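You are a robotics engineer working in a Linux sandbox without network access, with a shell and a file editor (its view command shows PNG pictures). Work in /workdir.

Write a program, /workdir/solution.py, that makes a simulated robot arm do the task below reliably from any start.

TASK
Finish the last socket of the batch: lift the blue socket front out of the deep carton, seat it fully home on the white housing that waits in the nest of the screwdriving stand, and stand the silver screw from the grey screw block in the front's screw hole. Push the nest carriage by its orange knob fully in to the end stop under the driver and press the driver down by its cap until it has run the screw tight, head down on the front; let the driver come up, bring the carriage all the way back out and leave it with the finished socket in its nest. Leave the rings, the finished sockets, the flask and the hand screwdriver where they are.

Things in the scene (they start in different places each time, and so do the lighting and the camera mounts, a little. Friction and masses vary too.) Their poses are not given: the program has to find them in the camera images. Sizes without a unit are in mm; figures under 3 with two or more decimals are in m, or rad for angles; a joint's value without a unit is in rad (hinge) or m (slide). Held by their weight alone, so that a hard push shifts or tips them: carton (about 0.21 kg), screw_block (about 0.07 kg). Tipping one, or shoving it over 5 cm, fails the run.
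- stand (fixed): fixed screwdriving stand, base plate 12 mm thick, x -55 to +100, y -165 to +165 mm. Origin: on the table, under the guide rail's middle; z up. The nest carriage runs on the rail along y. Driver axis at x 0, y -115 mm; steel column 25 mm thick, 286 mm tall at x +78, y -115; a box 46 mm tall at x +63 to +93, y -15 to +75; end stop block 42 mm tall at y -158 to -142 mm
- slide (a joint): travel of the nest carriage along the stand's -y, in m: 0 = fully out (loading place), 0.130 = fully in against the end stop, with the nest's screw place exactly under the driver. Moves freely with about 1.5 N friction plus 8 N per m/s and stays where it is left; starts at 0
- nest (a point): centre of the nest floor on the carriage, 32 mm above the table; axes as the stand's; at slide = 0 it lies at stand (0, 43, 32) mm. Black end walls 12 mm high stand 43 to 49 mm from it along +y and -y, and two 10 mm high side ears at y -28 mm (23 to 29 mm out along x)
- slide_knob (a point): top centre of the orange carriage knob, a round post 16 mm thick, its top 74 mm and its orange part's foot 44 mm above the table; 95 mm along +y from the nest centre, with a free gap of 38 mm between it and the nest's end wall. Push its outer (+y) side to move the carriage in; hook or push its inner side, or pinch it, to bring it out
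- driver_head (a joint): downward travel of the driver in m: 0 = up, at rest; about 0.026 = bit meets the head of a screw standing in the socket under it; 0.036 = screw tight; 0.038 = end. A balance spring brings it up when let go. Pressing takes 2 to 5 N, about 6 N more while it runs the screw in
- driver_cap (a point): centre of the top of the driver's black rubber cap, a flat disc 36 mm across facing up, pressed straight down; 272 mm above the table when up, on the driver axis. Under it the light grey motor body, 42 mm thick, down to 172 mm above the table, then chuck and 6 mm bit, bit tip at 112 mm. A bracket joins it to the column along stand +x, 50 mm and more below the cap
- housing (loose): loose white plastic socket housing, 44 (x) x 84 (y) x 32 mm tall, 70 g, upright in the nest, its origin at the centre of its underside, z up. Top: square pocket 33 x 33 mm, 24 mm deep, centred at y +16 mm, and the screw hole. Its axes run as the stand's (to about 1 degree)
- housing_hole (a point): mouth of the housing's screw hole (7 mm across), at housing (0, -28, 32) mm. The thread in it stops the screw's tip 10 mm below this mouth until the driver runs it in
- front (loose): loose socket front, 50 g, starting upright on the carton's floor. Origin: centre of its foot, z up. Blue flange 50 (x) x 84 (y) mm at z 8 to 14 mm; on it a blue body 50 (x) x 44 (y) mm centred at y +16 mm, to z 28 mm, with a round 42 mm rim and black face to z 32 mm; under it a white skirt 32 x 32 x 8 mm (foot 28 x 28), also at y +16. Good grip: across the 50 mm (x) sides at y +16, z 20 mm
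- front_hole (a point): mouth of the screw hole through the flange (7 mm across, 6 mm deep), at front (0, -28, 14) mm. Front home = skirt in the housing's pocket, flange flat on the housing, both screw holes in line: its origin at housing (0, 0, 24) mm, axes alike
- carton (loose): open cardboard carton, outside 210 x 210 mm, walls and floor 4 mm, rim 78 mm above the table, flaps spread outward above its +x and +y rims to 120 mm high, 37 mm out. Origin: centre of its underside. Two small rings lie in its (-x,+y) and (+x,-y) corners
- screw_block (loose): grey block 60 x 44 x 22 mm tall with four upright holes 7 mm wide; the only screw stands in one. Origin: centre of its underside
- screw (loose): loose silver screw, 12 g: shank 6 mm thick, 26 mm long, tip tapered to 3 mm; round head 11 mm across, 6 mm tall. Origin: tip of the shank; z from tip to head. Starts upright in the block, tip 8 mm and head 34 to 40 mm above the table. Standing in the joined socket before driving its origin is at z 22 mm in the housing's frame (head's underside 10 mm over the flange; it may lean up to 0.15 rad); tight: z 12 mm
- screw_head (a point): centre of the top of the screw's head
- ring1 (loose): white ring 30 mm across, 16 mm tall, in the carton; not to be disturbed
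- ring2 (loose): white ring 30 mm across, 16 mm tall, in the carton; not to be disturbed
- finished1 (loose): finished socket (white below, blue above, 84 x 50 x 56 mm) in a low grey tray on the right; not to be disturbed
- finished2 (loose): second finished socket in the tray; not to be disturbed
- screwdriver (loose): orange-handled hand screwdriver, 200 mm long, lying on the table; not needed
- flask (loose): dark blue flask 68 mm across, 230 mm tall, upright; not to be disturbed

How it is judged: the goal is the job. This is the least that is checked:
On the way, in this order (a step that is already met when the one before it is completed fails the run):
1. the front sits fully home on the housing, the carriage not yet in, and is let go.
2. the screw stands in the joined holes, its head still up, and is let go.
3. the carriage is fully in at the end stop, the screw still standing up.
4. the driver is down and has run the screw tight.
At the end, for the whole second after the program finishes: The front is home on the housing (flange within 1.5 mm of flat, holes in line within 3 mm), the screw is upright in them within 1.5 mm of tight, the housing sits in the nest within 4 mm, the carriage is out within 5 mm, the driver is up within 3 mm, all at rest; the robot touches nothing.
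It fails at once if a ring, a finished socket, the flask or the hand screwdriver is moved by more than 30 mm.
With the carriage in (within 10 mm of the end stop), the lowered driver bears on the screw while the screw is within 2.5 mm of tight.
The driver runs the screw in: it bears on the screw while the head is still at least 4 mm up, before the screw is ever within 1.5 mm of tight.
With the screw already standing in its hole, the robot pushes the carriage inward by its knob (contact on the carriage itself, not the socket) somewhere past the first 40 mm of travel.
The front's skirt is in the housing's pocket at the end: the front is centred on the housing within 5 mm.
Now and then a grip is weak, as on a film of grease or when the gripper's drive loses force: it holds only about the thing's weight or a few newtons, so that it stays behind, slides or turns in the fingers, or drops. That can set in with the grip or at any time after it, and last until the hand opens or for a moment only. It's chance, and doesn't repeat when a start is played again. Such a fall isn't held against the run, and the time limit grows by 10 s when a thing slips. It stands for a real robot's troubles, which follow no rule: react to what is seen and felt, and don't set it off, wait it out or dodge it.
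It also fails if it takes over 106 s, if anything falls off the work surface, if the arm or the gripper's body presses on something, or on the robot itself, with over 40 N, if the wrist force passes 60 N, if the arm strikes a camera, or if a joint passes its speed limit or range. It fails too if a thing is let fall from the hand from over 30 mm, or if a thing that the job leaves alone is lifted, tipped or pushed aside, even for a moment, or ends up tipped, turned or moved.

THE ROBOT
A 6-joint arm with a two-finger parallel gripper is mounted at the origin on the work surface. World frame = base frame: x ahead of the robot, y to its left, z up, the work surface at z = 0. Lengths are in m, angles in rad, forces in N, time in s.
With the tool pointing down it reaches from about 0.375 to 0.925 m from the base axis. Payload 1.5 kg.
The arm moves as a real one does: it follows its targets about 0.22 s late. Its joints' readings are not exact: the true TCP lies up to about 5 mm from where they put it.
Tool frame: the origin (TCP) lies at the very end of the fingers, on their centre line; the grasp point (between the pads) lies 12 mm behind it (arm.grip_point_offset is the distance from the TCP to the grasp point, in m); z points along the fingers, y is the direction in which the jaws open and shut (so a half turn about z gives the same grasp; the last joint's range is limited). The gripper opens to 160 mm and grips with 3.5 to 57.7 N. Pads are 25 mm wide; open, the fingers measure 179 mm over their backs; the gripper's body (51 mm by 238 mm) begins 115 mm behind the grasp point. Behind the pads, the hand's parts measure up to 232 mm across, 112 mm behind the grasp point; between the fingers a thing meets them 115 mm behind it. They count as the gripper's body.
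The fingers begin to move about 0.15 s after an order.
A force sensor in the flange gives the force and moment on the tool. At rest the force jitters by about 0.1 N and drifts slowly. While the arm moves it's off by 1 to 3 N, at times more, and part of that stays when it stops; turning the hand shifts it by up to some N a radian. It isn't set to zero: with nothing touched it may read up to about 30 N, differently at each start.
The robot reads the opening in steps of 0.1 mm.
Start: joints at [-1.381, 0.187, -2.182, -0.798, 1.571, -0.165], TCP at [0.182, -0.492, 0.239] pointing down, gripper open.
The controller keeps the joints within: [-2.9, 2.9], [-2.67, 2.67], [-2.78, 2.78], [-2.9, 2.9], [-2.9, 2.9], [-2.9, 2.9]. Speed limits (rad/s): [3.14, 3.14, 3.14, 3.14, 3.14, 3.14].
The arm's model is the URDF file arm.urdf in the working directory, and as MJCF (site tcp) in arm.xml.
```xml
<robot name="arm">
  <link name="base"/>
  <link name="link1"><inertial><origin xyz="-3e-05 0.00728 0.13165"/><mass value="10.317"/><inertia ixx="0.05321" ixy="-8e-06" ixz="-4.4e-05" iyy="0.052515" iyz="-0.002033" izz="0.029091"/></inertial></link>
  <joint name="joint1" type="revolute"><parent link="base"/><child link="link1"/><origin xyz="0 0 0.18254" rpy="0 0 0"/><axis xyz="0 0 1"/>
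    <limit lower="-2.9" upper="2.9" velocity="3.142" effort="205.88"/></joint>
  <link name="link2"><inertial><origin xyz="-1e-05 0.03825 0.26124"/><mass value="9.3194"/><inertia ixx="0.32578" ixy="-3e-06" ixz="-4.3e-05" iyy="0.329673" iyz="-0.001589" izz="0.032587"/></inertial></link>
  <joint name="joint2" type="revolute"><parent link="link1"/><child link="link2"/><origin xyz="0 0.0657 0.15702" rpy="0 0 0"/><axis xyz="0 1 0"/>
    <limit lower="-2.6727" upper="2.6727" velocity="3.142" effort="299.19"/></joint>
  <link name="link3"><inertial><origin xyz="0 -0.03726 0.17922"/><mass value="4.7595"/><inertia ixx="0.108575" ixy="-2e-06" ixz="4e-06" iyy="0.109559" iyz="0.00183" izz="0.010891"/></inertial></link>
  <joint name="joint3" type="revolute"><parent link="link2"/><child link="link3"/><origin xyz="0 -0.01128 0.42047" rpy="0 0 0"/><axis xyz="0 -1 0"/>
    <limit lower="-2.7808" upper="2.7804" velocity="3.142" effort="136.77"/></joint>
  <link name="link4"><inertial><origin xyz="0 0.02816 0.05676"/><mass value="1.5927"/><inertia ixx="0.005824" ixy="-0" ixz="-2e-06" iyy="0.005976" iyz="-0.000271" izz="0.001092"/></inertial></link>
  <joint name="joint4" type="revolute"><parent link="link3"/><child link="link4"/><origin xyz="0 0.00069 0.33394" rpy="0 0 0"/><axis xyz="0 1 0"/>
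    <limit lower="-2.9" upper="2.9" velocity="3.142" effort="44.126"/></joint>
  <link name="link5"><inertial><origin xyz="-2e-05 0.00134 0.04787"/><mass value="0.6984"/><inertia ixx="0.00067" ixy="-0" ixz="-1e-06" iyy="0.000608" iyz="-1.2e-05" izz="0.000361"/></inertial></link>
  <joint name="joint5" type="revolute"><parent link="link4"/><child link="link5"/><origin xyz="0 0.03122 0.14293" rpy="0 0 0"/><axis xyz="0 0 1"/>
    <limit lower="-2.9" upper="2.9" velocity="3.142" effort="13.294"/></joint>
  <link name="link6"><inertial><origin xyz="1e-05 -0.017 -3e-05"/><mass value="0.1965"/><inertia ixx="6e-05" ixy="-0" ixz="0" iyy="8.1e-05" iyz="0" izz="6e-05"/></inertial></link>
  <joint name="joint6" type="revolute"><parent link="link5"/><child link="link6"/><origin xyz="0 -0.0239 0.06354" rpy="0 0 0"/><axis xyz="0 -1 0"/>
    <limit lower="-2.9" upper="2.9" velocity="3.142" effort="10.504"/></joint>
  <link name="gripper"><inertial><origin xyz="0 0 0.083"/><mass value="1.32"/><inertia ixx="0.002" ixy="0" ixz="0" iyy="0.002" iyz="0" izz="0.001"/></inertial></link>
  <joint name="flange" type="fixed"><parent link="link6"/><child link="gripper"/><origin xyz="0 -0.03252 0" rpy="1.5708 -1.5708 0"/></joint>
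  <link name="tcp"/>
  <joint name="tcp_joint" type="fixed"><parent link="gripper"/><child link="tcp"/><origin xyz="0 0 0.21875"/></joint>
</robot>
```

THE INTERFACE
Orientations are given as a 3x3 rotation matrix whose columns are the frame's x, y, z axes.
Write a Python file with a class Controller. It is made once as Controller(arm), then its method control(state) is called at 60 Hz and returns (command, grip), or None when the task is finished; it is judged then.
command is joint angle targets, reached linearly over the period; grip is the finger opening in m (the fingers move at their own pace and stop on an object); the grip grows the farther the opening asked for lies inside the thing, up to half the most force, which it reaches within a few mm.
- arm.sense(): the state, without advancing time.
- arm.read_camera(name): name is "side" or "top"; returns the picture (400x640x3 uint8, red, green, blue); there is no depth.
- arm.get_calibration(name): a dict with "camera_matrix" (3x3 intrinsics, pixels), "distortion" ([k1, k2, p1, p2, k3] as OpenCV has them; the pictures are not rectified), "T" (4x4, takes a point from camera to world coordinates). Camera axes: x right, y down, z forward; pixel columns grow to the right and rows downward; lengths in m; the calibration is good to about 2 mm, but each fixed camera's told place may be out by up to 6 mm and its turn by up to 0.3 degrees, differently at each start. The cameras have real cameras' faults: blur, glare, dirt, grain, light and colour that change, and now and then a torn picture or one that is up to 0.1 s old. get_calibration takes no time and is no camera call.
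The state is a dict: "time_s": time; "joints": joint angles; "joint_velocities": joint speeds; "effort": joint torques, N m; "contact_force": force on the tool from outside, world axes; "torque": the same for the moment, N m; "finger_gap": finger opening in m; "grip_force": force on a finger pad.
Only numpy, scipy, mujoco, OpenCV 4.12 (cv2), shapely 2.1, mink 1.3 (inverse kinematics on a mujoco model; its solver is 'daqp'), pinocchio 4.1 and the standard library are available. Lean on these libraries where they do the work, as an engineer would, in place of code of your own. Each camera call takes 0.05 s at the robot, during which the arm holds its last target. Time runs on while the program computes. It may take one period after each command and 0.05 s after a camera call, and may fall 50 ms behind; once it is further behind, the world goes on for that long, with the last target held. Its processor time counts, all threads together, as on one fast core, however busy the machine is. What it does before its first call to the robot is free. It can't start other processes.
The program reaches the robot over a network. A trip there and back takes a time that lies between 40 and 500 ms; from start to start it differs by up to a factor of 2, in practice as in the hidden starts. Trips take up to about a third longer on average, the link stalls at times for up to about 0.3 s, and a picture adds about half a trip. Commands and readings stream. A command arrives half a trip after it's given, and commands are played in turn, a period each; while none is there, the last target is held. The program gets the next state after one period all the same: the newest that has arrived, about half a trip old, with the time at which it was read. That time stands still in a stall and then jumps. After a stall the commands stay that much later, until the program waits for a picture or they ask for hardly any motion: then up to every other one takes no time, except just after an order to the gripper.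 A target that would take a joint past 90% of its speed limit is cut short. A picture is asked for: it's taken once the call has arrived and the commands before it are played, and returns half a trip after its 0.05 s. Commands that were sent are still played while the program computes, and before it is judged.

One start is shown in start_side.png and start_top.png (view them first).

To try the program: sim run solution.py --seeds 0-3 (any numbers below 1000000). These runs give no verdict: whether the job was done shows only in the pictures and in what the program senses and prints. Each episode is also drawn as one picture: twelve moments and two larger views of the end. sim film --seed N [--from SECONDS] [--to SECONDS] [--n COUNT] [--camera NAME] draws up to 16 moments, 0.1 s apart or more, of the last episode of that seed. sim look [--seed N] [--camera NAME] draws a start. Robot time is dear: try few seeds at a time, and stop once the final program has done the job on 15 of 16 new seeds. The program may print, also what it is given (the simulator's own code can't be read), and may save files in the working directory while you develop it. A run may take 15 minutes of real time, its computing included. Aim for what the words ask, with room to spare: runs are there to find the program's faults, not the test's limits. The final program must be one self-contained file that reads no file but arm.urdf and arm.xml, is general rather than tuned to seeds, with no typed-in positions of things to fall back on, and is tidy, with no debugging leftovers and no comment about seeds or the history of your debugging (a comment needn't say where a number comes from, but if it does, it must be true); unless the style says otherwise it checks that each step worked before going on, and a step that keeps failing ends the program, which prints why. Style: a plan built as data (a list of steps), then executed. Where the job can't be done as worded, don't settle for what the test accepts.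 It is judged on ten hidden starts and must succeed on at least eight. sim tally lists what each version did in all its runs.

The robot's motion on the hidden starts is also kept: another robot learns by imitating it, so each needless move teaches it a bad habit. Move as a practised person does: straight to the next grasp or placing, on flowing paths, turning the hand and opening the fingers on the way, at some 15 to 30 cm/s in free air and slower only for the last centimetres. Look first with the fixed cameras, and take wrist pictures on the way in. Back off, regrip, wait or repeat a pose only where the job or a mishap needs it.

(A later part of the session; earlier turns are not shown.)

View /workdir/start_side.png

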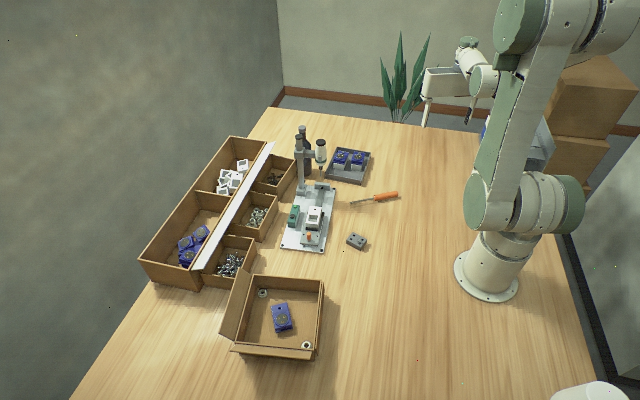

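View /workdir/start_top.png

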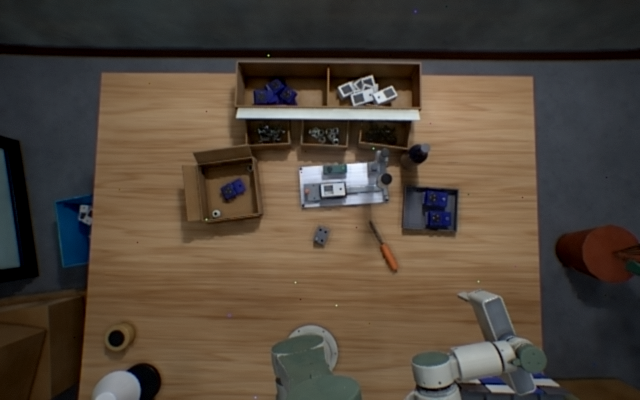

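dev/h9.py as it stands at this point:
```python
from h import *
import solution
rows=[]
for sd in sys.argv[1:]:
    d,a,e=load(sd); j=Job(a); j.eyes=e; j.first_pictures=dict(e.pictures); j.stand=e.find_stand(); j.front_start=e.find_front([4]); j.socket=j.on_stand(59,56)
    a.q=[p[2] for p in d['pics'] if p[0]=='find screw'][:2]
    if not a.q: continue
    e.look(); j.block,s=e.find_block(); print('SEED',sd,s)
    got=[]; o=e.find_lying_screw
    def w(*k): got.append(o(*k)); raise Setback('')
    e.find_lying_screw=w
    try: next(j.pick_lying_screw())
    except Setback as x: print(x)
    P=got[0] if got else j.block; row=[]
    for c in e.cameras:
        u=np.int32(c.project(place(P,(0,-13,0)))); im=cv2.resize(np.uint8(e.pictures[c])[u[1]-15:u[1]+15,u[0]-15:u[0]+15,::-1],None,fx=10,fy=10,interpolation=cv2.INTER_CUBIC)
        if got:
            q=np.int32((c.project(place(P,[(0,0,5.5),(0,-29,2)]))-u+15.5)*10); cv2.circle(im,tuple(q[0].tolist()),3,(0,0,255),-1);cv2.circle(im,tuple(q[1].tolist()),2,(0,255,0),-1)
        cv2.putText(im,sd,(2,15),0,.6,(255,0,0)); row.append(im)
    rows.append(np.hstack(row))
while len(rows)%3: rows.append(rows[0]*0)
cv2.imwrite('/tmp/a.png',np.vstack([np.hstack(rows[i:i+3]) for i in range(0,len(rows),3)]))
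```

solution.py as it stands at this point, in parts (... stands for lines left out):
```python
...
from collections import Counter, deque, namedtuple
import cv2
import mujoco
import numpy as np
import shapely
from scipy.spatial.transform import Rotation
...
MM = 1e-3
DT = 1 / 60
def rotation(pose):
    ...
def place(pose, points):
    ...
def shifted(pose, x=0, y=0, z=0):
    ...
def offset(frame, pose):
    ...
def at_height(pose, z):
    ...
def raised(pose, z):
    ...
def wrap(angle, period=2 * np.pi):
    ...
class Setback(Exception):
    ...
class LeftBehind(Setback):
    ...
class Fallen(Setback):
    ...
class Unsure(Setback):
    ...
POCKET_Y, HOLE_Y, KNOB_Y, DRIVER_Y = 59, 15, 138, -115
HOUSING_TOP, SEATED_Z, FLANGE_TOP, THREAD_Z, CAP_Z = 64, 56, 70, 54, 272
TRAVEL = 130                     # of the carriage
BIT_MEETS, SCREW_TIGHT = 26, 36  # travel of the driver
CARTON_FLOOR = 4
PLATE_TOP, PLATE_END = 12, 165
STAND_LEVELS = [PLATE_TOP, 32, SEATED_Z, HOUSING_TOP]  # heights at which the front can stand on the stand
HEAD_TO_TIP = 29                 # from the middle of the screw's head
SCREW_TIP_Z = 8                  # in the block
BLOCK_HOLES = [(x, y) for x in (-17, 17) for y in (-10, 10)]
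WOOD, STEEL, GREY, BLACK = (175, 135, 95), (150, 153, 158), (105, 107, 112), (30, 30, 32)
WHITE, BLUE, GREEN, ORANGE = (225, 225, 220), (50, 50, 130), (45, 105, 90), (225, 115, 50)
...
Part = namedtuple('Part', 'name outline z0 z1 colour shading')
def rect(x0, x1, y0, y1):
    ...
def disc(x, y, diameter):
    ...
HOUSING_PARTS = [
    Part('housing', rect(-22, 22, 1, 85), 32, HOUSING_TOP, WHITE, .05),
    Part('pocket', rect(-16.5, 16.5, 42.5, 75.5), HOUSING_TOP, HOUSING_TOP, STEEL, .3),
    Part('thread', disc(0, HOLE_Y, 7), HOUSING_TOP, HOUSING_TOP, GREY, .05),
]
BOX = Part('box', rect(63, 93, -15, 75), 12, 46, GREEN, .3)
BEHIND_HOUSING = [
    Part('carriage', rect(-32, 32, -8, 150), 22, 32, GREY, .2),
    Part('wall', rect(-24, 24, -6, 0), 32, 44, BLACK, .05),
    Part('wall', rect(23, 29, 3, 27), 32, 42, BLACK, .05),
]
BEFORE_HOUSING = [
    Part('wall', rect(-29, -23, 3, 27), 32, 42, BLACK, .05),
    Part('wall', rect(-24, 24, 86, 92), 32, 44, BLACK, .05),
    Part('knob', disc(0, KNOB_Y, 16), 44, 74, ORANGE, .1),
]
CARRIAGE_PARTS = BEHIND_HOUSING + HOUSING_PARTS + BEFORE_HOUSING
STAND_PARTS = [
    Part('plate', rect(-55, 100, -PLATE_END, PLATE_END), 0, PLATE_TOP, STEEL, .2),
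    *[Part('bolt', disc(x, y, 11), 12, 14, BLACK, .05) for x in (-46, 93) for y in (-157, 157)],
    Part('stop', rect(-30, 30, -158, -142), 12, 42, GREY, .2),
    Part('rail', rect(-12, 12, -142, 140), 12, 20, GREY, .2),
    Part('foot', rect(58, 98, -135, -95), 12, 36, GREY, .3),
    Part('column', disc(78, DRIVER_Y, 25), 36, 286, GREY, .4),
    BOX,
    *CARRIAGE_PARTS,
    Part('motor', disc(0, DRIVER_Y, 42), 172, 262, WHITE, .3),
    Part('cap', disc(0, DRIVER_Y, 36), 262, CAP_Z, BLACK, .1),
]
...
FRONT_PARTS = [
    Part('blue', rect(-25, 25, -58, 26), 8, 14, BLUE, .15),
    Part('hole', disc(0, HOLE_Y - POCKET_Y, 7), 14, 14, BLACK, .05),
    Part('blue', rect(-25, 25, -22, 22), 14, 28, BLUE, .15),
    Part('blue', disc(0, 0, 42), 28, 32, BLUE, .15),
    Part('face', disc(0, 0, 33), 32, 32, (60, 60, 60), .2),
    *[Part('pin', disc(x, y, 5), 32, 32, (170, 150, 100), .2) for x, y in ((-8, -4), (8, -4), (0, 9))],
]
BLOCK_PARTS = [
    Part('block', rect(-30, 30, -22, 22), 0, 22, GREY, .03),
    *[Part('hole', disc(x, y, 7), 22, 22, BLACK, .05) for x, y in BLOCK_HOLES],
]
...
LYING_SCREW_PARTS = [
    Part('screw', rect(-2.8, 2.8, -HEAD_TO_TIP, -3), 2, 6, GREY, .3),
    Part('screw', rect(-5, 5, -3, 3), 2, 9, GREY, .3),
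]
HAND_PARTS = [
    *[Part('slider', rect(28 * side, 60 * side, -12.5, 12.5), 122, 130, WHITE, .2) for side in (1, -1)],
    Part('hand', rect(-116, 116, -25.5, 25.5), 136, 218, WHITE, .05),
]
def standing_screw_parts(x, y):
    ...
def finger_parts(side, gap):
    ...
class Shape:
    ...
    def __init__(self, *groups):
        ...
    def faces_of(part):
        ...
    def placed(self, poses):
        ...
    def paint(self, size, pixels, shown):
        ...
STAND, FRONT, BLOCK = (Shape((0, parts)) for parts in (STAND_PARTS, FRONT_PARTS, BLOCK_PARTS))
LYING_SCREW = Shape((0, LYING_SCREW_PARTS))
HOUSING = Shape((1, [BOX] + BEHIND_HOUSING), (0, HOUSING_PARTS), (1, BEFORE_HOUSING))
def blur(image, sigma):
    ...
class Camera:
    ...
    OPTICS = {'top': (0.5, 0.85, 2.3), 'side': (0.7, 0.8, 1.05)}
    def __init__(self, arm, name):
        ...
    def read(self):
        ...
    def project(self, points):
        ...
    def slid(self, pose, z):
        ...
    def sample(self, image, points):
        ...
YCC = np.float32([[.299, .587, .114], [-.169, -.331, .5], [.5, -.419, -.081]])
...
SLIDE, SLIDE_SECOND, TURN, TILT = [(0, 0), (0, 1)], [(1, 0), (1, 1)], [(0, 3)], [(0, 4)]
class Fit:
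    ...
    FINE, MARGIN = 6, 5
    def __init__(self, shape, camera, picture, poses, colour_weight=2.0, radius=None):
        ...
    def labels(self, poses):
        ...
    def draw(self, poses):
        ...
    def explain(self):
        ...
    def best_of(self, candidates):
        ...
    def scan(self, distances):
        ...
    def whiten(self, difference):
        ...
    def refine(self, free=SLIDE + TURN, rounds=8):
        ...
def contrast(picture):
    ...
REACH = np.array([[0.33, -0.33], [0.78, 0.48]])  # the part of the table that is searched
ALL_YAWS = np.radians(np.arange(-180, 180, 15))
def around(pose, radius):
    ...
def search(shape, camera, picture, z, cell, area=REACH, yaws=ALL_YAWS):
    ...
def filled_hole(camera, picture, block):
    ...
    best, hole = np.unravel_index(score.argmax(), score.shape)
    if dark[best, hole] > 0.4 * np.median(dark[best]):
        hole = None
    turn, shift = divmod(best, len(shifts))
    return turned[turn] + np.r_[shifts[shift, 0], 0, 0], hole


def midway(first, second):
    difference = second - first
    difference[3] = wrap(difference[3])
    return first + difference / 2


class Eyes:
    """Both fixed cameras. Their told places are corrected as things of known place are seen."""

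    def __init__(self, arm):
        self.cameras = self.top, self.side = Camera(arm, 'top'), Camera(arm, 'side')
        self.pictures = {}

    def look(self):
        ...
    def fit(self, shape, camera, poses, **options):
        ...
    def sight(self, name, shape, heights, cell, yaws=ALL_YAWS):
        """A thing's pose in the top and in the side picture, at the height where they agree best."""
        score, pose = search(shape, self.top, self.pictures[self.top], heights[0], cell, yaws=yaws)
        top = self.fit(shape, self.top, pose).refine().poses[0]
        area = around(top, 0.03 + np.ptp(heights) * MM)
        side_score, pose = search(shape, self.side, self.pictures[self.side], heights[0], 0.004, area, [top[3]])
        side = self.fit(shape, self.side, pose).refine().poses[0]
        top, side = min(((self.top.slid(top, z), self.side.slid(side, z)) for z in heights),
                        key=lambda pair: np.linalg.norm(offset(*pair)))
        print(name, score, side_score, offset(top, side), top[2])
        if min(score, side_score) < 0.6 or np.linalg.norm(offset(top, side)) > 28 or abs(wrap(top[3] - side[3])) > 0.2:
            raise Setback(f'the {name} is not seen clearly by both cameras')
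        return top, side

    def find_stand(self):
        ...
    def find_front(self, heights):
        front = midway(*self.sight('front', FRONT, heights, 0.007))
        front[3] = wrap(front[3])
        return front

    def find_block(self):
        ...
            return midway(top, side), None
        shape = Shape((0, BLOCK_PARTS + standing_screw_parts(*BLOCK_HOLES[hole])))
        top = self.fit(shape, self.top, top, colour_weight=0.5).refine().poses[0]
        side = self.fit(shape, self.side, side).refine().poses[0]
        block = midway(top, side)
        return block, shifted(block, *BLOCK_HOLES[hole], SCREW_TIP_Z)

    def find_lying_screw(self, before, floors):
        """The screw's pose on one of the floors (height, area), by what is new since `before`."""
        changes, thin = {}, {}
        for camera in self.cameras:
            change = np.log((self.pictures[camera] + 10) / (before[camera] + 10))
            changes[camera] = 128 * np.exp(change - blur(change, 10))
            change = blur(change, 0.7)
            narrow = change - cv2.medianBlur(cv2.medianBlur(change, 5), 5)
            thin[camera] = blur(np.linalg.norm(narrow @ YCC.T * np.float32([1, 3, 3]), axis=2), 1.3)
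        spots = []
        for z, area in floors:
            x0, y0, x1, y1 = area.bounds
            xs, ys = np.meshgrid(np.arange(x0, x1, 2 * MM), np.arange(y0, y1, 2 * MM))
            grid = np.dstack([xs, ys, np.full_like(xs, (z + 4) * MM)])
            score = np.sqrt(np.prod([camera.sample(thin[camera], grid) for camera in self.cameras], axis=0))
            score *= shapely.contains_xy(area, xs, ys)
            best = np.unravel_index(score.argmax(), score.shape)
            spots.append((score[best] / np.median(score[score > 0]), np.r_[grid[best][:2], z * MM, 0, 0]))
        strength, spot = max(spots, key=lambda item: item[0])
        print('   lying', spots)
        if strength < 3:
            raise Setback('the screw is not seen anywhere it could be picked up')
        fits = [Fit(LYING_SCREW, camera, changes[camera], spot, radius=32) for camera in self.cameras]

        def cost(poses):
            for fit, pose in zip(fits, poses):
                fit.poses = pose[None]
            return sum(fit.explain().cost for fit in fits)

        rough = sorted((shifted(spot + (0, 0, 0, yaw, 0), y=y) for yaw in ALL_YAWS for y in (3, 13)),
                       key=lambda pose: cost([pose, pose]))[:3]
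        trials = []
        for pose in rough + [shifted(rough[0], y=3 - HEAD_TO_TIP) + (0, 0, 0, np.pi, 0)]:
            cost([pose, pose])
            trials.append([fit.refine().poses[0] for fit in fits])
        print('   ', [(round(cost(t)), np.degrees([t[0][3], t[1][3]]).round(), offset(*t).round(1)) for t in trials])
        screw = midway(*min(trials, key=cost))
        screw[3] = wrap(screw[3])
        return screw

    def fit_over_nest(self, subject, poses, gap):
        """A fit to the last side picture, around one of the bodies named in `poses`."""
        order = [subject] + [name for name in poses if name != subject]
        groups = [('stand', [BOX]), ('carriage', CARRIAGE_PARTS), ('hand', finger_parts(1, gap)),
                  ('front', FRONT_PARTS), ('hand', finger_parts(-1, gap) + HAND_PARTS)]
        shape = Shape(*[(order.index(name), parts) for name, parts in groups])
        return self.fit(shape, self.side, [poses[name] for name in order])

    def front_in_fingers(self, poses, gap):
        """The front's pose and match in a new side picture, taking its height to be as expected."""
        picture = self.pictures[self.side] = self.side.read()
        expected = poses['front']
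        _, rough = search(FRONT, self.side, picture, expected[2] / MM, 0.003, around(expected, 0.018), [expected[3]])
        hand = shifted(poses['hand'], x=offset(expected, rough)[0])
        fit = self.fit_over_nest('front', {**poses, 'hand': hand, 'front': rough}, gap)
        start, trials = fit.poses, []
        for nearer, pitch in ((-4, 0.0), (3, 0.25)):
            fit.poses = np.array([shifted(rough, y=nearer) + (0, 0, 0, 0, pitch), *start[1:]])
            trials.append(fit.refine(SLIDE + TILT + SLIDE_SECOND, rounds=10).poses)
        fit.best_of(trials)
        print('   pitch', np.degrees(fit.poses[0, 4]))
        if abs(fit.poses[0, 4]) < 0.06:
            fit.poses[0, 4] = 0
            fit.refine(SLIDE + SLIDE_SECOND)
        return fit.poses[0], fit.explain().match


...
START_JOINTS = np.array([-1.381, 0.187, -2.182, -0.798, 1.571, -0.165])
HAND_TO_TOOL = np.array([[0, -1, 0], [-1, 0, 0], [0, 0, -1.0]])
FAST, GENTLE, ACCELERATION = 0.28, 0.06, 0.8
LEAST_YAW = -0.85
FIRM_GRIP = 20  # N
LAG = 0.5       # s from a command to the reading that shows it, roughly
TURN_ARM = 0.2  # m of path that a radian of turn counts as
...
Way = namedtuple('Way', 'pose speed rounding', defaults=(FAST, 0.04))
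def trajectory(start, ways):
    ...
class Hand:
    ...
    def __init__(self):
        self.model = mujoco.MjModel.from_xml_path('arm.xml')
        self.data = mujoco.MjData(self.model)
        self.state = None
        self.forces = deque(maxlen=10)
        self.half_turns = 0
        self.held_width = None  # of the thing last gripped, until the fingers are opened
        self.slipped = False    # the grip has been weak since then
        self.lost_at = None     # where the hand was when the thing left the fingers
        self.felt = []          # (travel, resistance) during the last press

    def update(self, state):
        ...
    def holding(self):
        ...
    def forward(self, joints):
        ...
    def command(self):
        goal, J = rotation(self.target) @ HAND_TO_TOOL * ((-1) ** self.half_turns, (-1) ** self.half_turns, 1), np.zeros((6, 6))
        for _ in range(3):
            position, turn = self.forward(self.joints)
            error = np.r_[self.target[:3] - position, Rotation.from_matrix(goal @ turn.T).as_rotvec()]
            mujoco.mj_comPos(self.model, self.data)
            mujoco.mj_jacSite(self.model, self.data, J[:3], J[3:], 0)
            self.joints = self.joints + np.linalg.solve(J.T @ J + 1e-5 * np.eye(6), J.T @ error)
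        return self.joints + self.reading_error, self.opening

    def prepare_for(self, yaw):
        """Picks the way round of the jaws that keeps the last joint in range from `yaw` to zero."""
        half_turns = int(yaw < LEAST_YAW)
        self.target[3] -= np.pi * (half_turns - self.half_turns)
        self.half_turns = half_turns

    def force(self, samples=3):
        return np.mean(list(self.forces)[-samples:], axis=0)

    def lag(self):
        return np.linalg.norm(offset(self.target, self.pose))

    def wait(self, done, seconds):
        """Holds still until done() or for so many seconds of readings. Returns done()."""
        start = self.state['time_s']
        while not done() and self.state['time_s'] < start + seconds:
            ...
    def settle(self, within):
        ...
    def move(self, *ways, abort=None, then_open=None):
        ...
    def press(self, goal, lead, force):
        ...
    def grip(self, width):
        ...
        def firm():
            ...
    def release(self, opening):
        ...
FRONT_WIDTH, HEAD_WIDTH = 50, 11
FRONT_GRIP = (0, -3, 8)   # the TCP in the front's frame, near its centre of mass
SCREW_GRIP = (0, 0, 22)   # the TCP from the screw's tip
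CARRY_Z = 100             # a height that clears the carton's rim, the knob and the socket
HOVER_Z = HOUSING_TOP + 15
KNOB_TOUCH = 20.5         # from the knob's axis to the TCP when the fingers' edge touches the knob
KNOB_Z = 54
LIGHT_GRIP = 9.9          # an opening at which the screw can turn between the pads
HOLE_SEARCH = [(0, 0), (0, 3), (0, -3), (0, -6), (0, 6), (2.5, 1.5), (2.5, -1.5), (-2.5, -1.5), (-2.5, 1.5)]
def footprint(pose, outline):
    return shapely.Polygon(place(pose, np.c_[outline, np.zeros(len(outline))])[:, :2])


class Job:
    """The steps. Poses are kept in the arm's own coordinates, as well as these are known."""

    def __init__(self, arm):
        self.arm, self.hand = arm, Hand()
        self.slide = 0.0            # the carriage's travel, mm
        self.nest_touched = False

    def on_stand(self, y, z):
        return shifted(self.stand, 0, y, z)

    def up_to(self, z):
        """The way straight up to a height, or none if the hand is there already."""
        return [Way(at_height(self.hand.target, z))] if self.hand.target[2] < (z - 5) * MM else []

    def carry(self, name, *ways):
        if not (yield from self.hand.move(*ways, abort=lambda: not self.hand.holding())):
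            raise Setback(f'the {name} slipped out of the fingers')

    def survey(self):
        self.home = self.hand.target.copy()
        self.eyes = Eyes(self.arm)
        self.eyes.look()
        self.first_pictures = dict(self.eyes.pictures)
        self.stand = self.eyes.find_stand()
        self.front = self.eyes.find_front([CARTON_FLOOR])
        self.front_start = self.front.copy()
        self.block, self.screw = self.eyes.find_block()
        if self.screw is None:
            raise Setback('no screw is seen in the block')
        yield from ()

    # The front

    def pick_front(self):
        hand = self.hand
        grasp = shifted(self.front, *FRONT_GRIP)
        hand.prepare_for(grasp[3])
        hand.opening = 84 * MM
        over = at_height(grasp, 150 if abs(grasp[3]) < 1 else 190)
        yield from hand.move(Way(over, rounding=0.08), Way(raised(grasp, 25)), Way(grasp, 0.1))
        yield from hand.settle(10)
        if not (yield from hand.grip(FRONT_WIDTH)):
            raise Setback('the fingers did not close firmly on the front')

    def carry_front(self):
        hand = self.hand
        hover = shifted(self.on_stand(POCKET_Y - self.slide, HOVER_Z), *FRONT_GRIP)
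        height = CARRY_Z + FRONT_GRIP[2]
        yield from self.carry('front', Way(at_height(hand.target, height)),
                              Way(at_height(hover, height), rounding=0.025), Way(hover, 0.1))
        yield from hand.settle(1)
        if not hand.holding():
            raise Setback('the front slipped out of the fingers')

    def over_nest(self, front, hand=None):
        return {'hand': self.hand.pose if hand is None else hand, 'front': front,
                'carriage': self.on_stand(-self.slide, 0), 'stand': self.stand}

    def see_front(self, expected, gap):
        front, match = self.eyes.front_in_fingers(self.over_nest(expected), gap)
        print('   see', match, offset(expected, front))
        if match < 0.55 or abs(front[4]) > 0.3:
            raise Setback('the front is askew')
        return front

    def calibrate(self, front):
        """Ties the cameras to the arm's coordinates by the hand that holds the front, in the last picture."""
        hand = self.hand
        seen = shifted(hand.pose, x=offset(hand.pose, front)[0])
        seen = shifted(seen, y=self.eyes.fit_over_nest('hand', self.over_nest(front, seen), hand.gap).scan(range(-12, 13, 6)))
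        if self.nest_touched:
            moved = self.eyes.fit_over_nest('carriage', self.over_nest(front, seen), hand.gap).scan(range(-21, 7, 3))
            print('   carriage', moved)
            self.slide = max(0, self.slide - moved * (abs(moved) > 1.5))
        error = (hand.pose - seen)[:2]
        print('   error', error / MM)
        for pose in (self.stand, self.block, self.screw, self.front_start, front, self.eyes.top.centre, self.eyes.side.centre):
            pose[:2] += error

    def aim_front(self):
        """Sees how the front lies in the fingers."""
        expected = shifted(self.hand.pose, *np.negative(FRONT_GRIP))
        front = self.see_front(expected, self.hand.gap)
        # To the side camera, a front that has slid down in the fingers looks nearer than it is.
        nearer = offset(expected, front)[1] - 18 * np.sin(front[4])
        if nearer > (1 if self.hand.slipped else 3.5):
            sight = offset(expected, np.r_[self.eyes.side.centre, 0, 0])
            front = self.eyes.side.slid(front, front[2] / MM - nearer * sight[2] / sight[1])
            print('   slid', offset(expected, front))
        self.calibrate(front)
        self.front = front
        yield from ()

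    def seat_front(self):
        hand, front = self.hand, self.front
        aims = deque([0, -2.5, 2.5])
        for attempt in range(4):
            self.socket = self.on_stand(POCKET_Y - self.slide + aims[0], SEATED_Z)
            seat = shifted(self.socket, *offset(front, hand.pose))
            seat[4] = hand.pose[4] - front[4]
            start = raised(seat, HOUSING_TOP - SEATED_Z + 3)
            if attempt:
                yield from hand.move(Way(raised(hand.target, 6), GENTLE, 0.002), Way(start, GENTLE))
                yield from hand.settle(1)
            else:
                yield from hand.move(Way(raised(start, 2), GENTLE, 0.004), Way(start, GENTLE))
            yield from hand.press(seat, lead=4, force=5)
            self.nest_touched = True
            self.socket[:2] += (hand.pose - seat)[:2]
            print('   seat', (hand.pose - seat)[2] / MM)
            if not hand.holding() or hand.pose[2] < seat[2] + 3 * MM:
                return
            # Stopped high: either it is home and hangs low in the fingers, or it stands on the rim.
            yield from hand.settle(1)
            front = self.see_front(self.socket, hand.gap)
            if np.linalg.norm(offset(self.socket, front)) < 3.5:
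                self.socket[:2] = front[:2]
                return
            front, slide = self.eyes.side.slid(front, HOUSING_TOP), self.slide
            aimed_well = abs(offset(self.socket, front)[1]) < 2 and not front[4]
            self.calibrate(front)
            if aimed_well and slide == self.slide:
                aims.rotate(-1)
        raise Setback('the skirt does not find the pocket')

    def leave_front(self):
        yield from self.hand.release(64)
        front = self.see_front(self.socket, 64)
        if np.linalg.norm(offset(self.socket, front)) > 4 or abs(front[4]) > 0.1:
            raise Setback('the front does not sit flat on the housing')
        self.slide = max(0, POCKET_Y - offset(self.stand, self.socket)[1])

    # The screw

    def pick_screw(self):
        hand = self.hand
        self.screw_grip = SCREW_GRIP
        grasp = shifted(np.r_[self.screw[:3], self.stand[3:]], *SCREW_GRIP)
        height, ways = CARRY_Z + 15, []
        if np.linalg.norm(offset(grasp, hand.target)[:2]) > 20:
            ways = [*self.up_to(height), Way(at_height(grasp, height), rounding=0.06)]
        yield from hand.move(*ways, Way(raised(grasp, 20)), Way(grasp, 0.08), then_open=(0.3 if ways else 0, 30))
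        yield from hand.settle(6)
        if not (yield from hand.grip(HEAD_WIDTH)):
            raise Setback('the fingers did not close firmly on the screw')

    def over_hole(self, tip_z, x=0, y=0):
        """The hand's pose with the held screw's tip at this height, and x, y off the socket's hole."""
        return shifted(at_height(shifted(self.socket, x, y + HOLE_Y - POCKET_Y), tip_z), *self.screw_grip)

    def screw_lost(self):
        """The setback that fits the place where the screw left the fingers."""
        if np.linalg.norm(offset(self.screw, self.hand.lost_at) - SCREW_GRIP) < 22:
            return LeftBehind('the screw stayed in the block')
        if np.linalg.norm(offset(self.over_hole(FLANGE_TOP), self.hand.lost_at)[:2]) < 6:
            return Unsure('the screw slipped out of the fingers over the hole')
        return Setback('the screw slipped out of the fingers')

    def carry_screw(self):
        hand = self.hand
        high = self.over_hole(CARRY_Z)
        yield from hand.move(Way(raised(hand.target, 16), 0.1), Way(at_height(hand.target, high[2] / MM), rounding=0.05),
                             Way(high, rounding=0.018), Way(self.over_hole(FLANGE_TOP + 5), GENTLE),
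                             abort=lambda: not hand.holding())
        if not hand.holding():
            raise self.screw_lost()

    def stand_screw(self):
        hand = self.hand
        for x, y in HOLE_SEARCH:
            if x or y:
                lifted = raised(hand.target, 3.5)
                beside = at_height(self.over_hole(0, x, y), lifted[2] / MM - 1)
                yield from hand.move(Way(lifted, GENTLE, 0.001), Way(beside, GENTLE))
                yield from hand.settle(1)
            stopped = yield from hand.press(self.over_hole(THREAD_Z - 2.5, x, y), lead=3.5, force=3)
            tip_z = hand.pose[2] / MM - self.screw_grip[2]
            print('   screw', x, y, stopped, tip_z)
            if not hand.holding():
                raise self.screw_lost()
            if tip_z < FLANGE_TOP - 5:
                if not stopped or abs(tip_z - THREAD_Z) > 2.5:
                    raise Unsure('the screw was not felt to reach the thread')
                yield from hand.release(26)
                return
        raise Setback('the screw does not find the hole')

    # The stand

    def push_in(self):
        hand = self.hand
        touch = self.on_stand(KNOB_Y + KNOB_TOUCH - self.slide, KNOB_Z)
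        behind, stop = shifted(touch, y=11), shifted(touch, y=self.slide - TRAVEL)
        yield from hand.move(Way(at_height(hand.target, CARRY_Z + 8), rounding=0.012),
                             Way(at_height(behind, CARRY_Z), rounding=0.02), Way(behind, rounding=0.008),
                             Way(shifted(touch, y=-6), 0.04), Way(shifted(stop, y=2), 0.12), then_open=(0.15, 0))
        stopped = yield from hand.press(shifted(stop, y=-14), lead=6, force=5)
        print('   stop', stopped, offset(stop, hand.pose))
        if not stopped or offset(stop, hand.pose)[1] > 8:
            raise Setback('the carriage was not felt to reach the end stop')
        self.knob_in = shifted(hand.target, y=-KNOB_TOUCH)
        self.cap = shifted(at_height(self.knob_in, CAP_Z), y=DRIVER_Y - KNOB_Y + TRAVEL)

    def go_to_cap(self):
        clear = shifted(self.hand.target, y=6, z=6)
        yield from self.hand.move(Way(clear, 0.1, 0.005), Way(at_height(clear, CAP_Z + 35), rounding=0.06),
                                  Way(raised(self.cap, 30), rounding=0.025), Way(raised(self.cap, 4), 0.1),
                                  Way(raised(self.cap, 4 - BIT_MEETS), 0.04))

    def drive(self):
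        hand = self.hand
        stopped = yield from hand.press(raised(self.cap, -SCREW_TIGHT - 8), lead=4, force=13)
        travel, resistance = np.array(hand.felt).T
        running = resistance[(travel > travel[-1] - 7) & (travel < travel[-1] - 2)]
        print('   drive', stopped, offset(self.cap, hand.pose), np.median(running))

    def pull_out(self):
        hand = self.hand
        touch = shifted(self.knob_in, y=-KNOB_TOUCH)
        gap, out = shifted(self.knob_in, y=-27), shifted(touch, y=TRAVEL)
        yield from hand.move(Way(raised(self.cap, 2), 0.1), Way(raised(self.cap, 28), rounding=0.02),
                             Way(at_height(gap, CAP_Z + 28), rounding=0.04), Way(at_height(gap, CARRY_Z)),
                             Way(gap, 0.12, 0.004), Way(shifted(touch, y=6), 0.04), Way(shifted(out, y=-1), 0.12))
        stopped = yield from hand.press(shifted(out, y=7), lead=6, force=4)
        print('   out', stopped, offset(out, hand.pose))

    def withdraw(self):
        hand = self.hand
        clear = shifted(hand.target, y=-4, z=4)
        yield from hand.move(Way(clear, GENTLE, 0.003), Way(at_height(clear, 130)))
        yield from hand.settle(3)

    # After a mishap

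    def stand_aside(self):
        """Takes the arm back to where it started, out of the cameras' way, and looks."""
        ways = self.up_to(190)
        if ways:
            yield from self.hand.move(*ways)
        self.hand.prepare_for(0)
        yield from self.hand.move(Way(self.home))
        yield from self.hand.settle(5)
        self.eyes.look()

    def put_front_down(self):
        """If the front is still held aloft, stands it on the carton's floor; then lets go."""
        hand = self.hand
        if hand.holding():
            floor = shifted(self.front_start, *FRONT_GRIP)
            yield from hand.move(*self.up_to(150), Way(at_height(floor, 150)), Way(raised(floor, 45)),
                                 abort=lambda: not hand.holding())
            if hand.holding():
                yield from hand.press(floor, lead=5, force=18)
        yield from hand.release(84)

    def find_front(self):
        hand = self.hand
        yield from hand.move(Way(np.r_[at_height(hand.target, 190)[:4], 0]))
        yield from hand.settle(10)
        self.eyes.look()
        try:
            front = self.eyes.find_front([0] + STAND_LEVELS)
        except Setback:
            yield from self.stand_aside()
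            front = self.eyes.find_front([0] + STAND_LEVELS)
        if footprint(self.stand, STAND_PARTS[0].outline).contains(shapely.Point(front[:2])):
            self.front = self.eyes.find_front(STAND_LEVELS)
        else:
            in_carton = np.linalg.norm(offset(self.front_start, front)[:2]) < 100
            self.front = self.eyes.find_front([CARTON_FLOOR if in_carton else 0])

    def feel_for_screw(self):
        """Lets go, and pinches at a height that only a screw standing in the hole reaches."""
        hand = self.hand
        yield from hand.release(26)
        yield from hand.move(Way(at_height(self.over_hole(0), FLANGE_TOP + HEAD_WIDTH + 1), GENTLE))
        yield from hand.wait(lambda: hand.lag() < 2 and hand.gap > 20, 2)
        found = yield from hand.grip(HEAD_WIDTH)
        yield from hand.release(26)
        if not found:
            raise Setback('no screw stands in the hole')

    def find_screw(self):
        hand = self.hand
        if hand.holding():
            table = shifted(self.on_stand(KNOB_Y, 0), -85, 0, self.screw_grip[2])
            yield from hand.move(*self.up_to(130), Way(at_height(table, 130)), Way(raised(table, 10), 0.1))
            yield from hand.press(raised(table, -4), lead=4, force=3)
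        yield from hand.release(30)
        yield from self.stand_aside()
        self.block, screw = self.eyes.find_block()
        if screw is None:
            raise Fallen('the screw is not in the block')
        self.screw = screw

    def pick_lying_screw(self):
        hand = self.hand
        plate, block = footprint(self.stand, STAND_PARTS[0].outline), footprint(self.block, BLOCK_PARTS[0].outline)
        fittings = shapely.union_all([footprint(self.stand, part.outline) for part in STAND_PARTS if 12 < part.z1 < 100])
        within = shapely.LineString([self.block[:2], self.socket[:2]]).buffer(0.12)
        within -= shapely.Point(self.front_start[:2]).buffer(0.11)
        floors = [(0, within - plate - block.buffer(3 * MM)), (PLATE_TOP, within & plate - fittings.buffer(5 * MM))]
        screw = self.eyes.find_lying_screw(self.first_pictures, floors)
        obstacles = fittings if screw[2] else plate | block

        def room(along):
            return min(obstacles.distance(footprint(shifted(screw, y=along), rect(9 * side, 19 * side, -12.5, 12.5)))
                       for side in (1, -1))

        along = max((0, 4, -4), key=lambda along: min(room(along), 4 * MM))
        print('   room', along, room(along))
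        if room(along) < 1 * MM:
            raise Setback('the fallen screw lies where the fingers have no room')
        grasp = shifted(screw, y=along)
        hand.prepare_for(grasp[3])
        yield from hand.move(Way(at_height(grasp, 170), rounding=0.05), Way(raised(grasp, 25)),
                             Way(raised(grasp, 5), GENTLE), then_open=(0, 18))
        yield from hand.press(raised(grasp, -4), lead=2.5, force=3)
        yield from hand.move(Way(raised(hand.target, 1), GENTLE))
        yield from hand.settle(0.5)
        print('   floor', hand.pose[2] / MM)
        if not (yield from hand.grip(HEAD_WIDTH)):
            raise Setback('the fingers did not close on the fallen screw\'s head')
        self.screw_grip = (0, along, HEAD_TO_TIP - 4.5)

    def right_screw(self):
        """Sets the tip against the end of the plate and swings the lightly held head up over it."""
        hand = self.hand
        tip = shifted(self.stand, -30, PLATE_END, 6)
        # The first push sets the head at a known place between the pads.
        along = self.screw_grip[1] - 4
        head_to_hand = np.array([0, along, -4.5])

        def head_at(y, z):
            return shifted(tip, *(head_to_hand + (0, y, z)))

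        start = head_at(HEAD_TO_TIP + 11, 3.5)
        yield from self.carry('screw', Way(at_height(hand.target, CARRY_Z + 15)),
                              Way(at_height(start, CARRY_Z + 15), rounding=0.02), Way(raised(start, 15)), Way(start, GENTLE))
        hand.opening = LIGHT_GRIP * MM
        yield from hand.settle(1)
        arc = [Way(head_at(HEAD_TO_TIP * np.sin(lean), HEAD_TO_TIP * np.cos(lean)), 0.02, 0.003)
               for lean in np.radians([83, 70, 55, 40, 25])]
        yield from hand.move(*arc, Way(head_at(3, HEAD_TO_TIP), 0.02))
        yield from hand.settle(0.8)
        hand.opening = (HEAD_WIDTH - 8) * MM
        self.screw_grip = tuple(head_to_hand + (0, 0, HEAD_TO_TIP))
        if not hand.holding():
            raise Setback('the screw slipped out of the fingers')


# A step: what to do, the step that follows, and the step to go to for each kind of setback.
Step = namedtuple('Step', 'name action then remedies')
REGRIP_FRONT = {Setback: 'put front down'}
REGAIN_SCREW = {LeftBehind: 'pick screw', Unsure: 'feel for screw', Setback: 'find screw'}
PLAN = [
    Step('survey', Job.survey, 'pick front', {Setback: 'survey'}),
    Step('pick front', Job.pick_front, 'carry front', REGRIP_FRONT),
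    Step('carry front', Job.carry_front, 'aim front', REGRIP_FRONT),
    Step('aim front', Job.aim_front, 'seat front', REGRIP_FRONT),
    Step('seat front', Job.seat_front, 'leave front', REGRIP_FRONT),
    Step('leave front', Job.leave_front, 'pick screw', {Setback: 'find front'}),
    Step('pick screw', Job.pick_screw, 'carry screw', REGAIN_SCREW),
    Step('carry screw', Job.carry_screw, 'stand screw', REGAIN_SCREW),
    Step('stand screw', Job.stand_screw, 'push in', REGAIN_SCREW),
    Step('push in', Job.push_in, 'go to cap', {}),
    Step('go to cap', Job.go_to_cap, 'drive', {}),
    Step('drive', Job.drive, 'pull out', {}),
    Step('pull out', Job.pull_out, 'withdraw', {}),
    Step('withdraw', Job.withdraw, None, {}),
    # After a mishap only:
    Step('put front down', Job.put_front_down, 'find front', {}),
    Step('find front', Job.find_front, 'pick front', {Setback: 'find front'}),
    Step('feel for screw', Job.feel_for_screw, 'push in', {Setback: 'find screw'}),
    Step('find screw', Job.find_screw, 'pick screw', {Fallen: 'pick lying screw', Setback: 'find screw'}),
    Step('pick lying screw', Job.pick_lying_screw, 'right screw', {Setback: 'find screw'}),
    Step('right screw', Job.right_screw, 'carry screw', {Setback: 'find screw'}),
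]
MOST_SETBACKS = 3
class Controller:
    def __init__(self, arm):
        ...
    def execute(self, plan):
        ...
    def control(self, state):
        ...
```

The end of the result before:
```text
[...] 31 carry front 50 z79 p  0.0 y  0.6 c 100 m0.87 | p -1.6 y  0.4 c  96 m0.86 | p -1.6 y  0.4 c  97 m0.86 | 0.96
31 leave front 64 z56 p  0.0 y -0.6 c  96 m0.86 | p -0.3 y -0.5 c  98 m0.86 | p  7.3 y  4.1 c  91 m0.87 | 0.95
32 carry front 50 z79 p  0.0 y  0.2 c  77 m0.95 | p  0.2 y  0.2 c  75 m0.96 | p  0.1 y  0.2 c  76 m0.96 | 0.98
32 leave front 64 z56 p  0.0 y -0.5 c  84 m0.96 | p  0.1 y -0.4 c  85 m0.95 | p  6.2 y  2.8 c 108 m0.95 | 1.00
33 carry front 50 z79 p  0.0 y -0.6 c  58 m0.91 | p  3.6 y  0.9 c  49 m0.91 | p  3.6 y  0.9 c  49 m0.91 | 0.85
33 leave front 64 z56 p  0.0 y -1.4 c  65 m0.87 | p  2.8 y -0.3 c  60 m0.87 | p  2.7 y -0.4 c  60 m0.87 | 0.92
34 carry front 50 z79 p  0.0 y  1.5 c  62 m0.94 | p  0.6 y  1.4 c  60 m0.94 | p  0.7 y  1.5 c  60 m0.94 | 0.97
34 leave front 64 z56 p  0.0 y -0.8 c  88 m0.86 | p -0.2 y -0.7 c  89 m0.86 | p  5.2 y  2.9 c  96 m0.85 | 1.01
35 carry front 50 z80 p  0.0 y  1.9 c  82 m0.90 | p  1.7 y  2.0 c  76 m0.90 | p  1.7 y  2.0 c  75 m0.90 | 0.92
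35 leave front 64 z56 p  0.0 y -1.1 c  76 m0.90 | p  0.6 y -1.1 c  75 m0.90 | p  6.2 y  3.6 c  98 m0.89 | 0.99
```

```bash
cd /workdir && cp solution.py dev/v8.py && python - <<'E'
import re
s=open('solution.py').read()
def rep(a,b):
    global s
    assert s.count(a)==1,(s.count(a),a)
    s=s.replace(a,b)
def between(a,b,new):
    global s
    i=s.index(a); j=s.index(b,i); s=s[:i]+new+s[j:]
between("        start, trials = fit.poses, []\n","\n\n# -----","""        others, trials = fit.poses[1:], []
        # A tilt is believed only if it explains the picture clearly better.
        for nearer, pitch, free, handicap in ((-2, 0.0, [], 1.0), (3, 0.25, TILT, 1.22)):
            fit.poses = np.array([shifted(rough, y=nearer) + (0, 0, 0, 0, pitch), *others])
            fit.refine(SLIDE + free + SLIDE_SECOND, rounds=10).explain()
            trials.append((fit.cost * handicap, fit.poses[0], fit.match))
        return min(trials, key=lambda trial: trial[0])[1:]
""")
rep("if min(score, side_score) < 0.6 or np.linalg.norm(offset(top, side)) > 28 or abs(wrap(top[3] - side[3])) > 0.2:",
    "if score < 0.6 or side_score < 0.35 or not agree(top, side, 28, 0.2):")
rep("def midway(first, second):","""def agree(first, second, mm, turn):
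    return np.linalg.norm(offset(first, second)) < mm and abs(wrap(first[3] - second[3])) < turn


def midway(first, second):""")
rep("""    difference[3] = wrap(difference[3])
    return first + difference / 2
""","""    difference[3] = wrap(difference[3])
    middle = first + difference / 2
    middle[3] = wrap(middle[3])
    return middle
""")
rep("""        front = midway(*self.sight('front', FRONT, heights, 0.007))
        front[3] = wrap(front[3])
        return front
""","""        return midway(*self.sight('front', FRONT, heights, 0.007))
""")
between("    def find_lying_screw(","    def fit_over_nest",'''    def find_lying_screw(self, before, area):
        """The screw's pose in an area of the table, by what is thin and new since `before`.

        Which end is the head is only a guess.
        """
        x0, y0, x1, y1 = area.bounds
        xs, ys = np.meshgrid(np.arange(x0, x1, 2 * MM), np.arange(y0, y1, 2 * MM))
        grid = np.dstack([xs, ys, np.full_like(xs, 4 * MM)])
        score, changes = np.float32(shapely.contains_xy(area, xs, ys)), []
        for camera in self.cameras:
            change = np.log((self.pictures[camera] + 10) / (before[camera] + 10))
            changes.append(128 * np.exp(change - blur(change, 10)))
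            change = blur(change, 0.7)
            thin = change - cv2.medianBlur(cv2.medianBlur(change, 5), 5)
            score *= camera.sample(blur(np.linalg.norm(thin @ YCC.T * np.float32([1, 3, 3]), axis=2), 1.3), grid)
        spot = np.r_[grid.reshape(-1, 3)[score.argmax(), :2], 0, 0, 0]
        fits = [Fit(LYING_SCREW, camera, change, spot, radius=32) for camera, change in zip(self.cameras, changes)]

        def cost(poses):
            for fit, pose in zip(fits, poses):
                fit.poses = pose[None]
            return sum(fit.explain().cost for fit in fits)

        rough = min((shifted(spot + (0, 0, 0, yaw, 0), y=y) for yaw in ALL_YAWS for y in (3, 13)),
                    key=lambda pose: cost([pose, pose]))
        trials = []
        for pose in (rough, end_for_end(rough)):
            cost([pose, pose])
            trials.append([fit.refine().poses[0] for fit in fits])
        print('   ', score.max() / np.median(score[score > 0]), [(round(cost(t)), np.degrees([t[0][3], t[1][3]]).round(), offset(*t).round(1)) for t in trials])
        top, side = min(trials, key=cost)
        if score.max() < 50 * np.median(score[score > 0]) or not agree(top, side, 10, 0.4):
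            raise Setback('the screw is not seen anywhere it could be picked up')
        return midway(top, side)

''')
rep("class Eyes:",'''def end_for_end(lying_screw):
    return shifted(lying_screw, y=3 - HEAD_TO_TIP) + (0, 0, 0, np.pi, 0)


class Eyes:''')
between("    def prepare_for(","    def force(",'''    def prepare_for(self, yaw):
        """Picks the way round of the jaws that keeps the last joint in range from `yaw` to zero."""
        if self.reversed != (yaw < LEAST_YAW):
            self.reverse()

    def reverse(self):
        """Gives the hand's frame a half turn, without moving the hand."""
        self.target[3] += np.pi if self.reversed else -np.pi
        self.reversed = not self.reversed

''')
rep("        self.half_turns = 0\n","        self.reversed = False\n")
rep("        goal, J = rotation(self.target) @ HAND_TO_TOOL * ((-1) ** self.half_turns, (-1) ** self.half_turns, 1), np.zeros((6, 6))\n",
"        goal = rotation(self.target) @ HAND_TO_TOOL * ((-1, -1, 1) if self.reversed else 1)\n        J = np.zeros((6, 6))\n")
between("    def drive(self):","    def pull_out",'''    def drive(self):
        hand = self.hand
        stopped = yield from hand.press(raised(self.cap, -SCREW_TIGHT - 8), lead=4, force=13)
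        depth = -offset(self.cap, hand.pose)[2]
        if not stopped or depth < SCREW_TIGHT - 4:
            raise Setback('the driver was not felt to run the screw tight')
        travel, resistance = np.array(hand.felt).T
        running = np.median(resistance[travel > travel[-1] - 7])
        print('   drive', stopped, depth, running)
        if running < 3 and depth > SCREW_TIGHT:
            raise Fallen('the driver met no screw')

''')
between("    def pull_out(self):","    def withdraw",'''    def pull_out(self):
        touch, gap = shifted(self.knob_in, y=-KNOB_TOUCH), shifted(self.knob_in, y=-27)
        yield from self.hand.move(Way(raised(self.cap, 2), 0.1), Way(raised(self.cap, 28), rounding=0.02),
                                  Way(at_height(gap, CAP_Z + 28), rounding=0.04), Way(at_height(gap, CARRY_Z)),
                                  Way(gap, 0.12, 0.004), Way(shifted(touch, y=6), 0.04),
                                  Way(shifted(touch, y=TRAVEL - 1), 0.12))

    def feel_outer_stop(self):
        hand = self.hand
        stopped = yield from hand.press(shifted(hand.target, y=8), lead=6, force=4)
        travel = offset(self.knob_in, hand.pose)[1] + KNOB_TOUCH
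        print('   out', stopped, travel)
        if not stopped or abs(travel - TRAVEL) > 5:
            raise Setback('the carriage was not felt to come all the way out')

''')
between("    def pick_lying_screw(self):","    def right_screw",'''    def pick_lying_screw(self):
        hand = self.hand
        obstacles = (footprint(self.stand, STAND_PARTS[0].outline) | footprint(self.block, BLOCK_PARTS[0].outline)
                     | shapely.Point(self.front_start[:2]).buffer(0.11))
        area = shapely.LineString([self.block[:2], self.socket[:2]]).buffer(0.12) - obstacles.buffer(2 * MM)
        screw = self.eyes.find_lying_screw(self.first_pictures, area)
        hand.prepare_for(screw[3])
        ways = [Way(at_height(screw, 170), rounding=0.05), Way(raised(screw, 25))]
        for _ in range(2):
            if any(obstacles.intersects(footprint(screw, rect(9 * side, 20 * side, -13, 13))) for side in (1, -1)):
                raise Setback('the fallen screw lies where the fingers have no room')
            yield from hand.move(*ways, Way(raised(screw, 5), GENTLE), then_open=(0, 18))
            yield from hand.press(raised(screw, -4), lead=2.5, force=3)
            yield from hand.move(Way(raised(hand.target, 1), GENTLE))
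            yield from hand.settle(0.5)
            print('   floor', hand.pose[2] / MM)
            if (yield from hand.grip(HEAD_WIDTH)):
                self.screw_grip = (0, 0, HEAD_TO_TIP - 4.5)
                return
            # The fingers are on the shank, so the head is at the other end.
            yield from hand.release(18)
            hand.reverse()
            screw, ways = np.r_[end_for_end(screw)[:3], hand.target[3:]], []
        raise Setback("the fingers did not close on the fallen screw's head")

''')
rep("    def stand_aside(self):",'''    def ease_off_cap(self):
        yield from self.hand.move(Way(raised(self.cap, -2), 0.1), Way(raised(self.cap, 4 - BIT_MEETS), 0.04))

    def stand_aside(self):''')
rep("""    Step('push in', Job.push_in, 'go to cap', {}),""","""    Step('push in', Job.push_in, 'go to cap', {Setback: 'push in'}),""")
rep("""    Step('drive', Job.drive, 'pull out', {}),
    Step('pull out', Job.pull_out, 'withdraw', {}),
""","""    Step('drive', Job.drive, 'pull out', {Setback: 'ease off cap'}),
    Step('pull out', Job.pull_out, 'feel outer stop', {}),
    Step('feel outer stop', Job.feel_outer_stop, 'withdraw', {Setback: 'feel outer stop'}),
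""")
rep("""    Step('right screw', Job.right_screw, 'carry screw', {Setback: 'find screw'}),
""","""    Step('right screw', Job.right_screw, 'carry screw', {Setback: 'find screw'}),
    Step('ease off cap', Job.ease_off_cap, 'drive', {}),
""")
open('solution.py','w').write(s)
E
grep -n "half_turns" solution.py; python dev/h9.py d22 d23 d24 d26 d27 d28 d29 | grep -v "^stand\|^front\|^screw b"
```

```text
SEED d22 None
    458.26648 [(89, array([20., 29.]), array([ 1.8, -2.2,  0. ])), (90, array([203., 210.]), array([-4.3,  2.5,  0. ]))]

SEED d23 None
    425.3967 [(63, array([-102., -104.]), array([1.3, 2.7, 0. ])), (64, array([76., 70.]), array([ 1. , -3.2,  0. ]))]

SEED d26 None
    275.8201 [(64, array([156., 155.]), array([-8.6, 12.4,  0. ])), (65, array([336., 344.]), array([ 7.7, -9.5,  0. ]))]
the screw is not seen anywhere it could be picked up
SEED d27 None
    678.7761 [(156, array([42., 62.]), array([-7. ,  1.1,  0. ])), (156, array([231., 246.]), array([-1.1, -1. ,  0. ]))]

SEED d28 None
    115.67732 [(85, array([173., 179.]), array([-1.4, -6.3,  0. ])), (85, array([352., 359.]), array([-1.3,  4.4,  0. ]))]

SEED d29 None
    561.6593 [(84, array([194., 187.]), array([3.1, 8.4, 0. ])), (84, array([372., 367.]), array([-0.2, -4.6,  0. ]))]
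```

View /tmp/a.png

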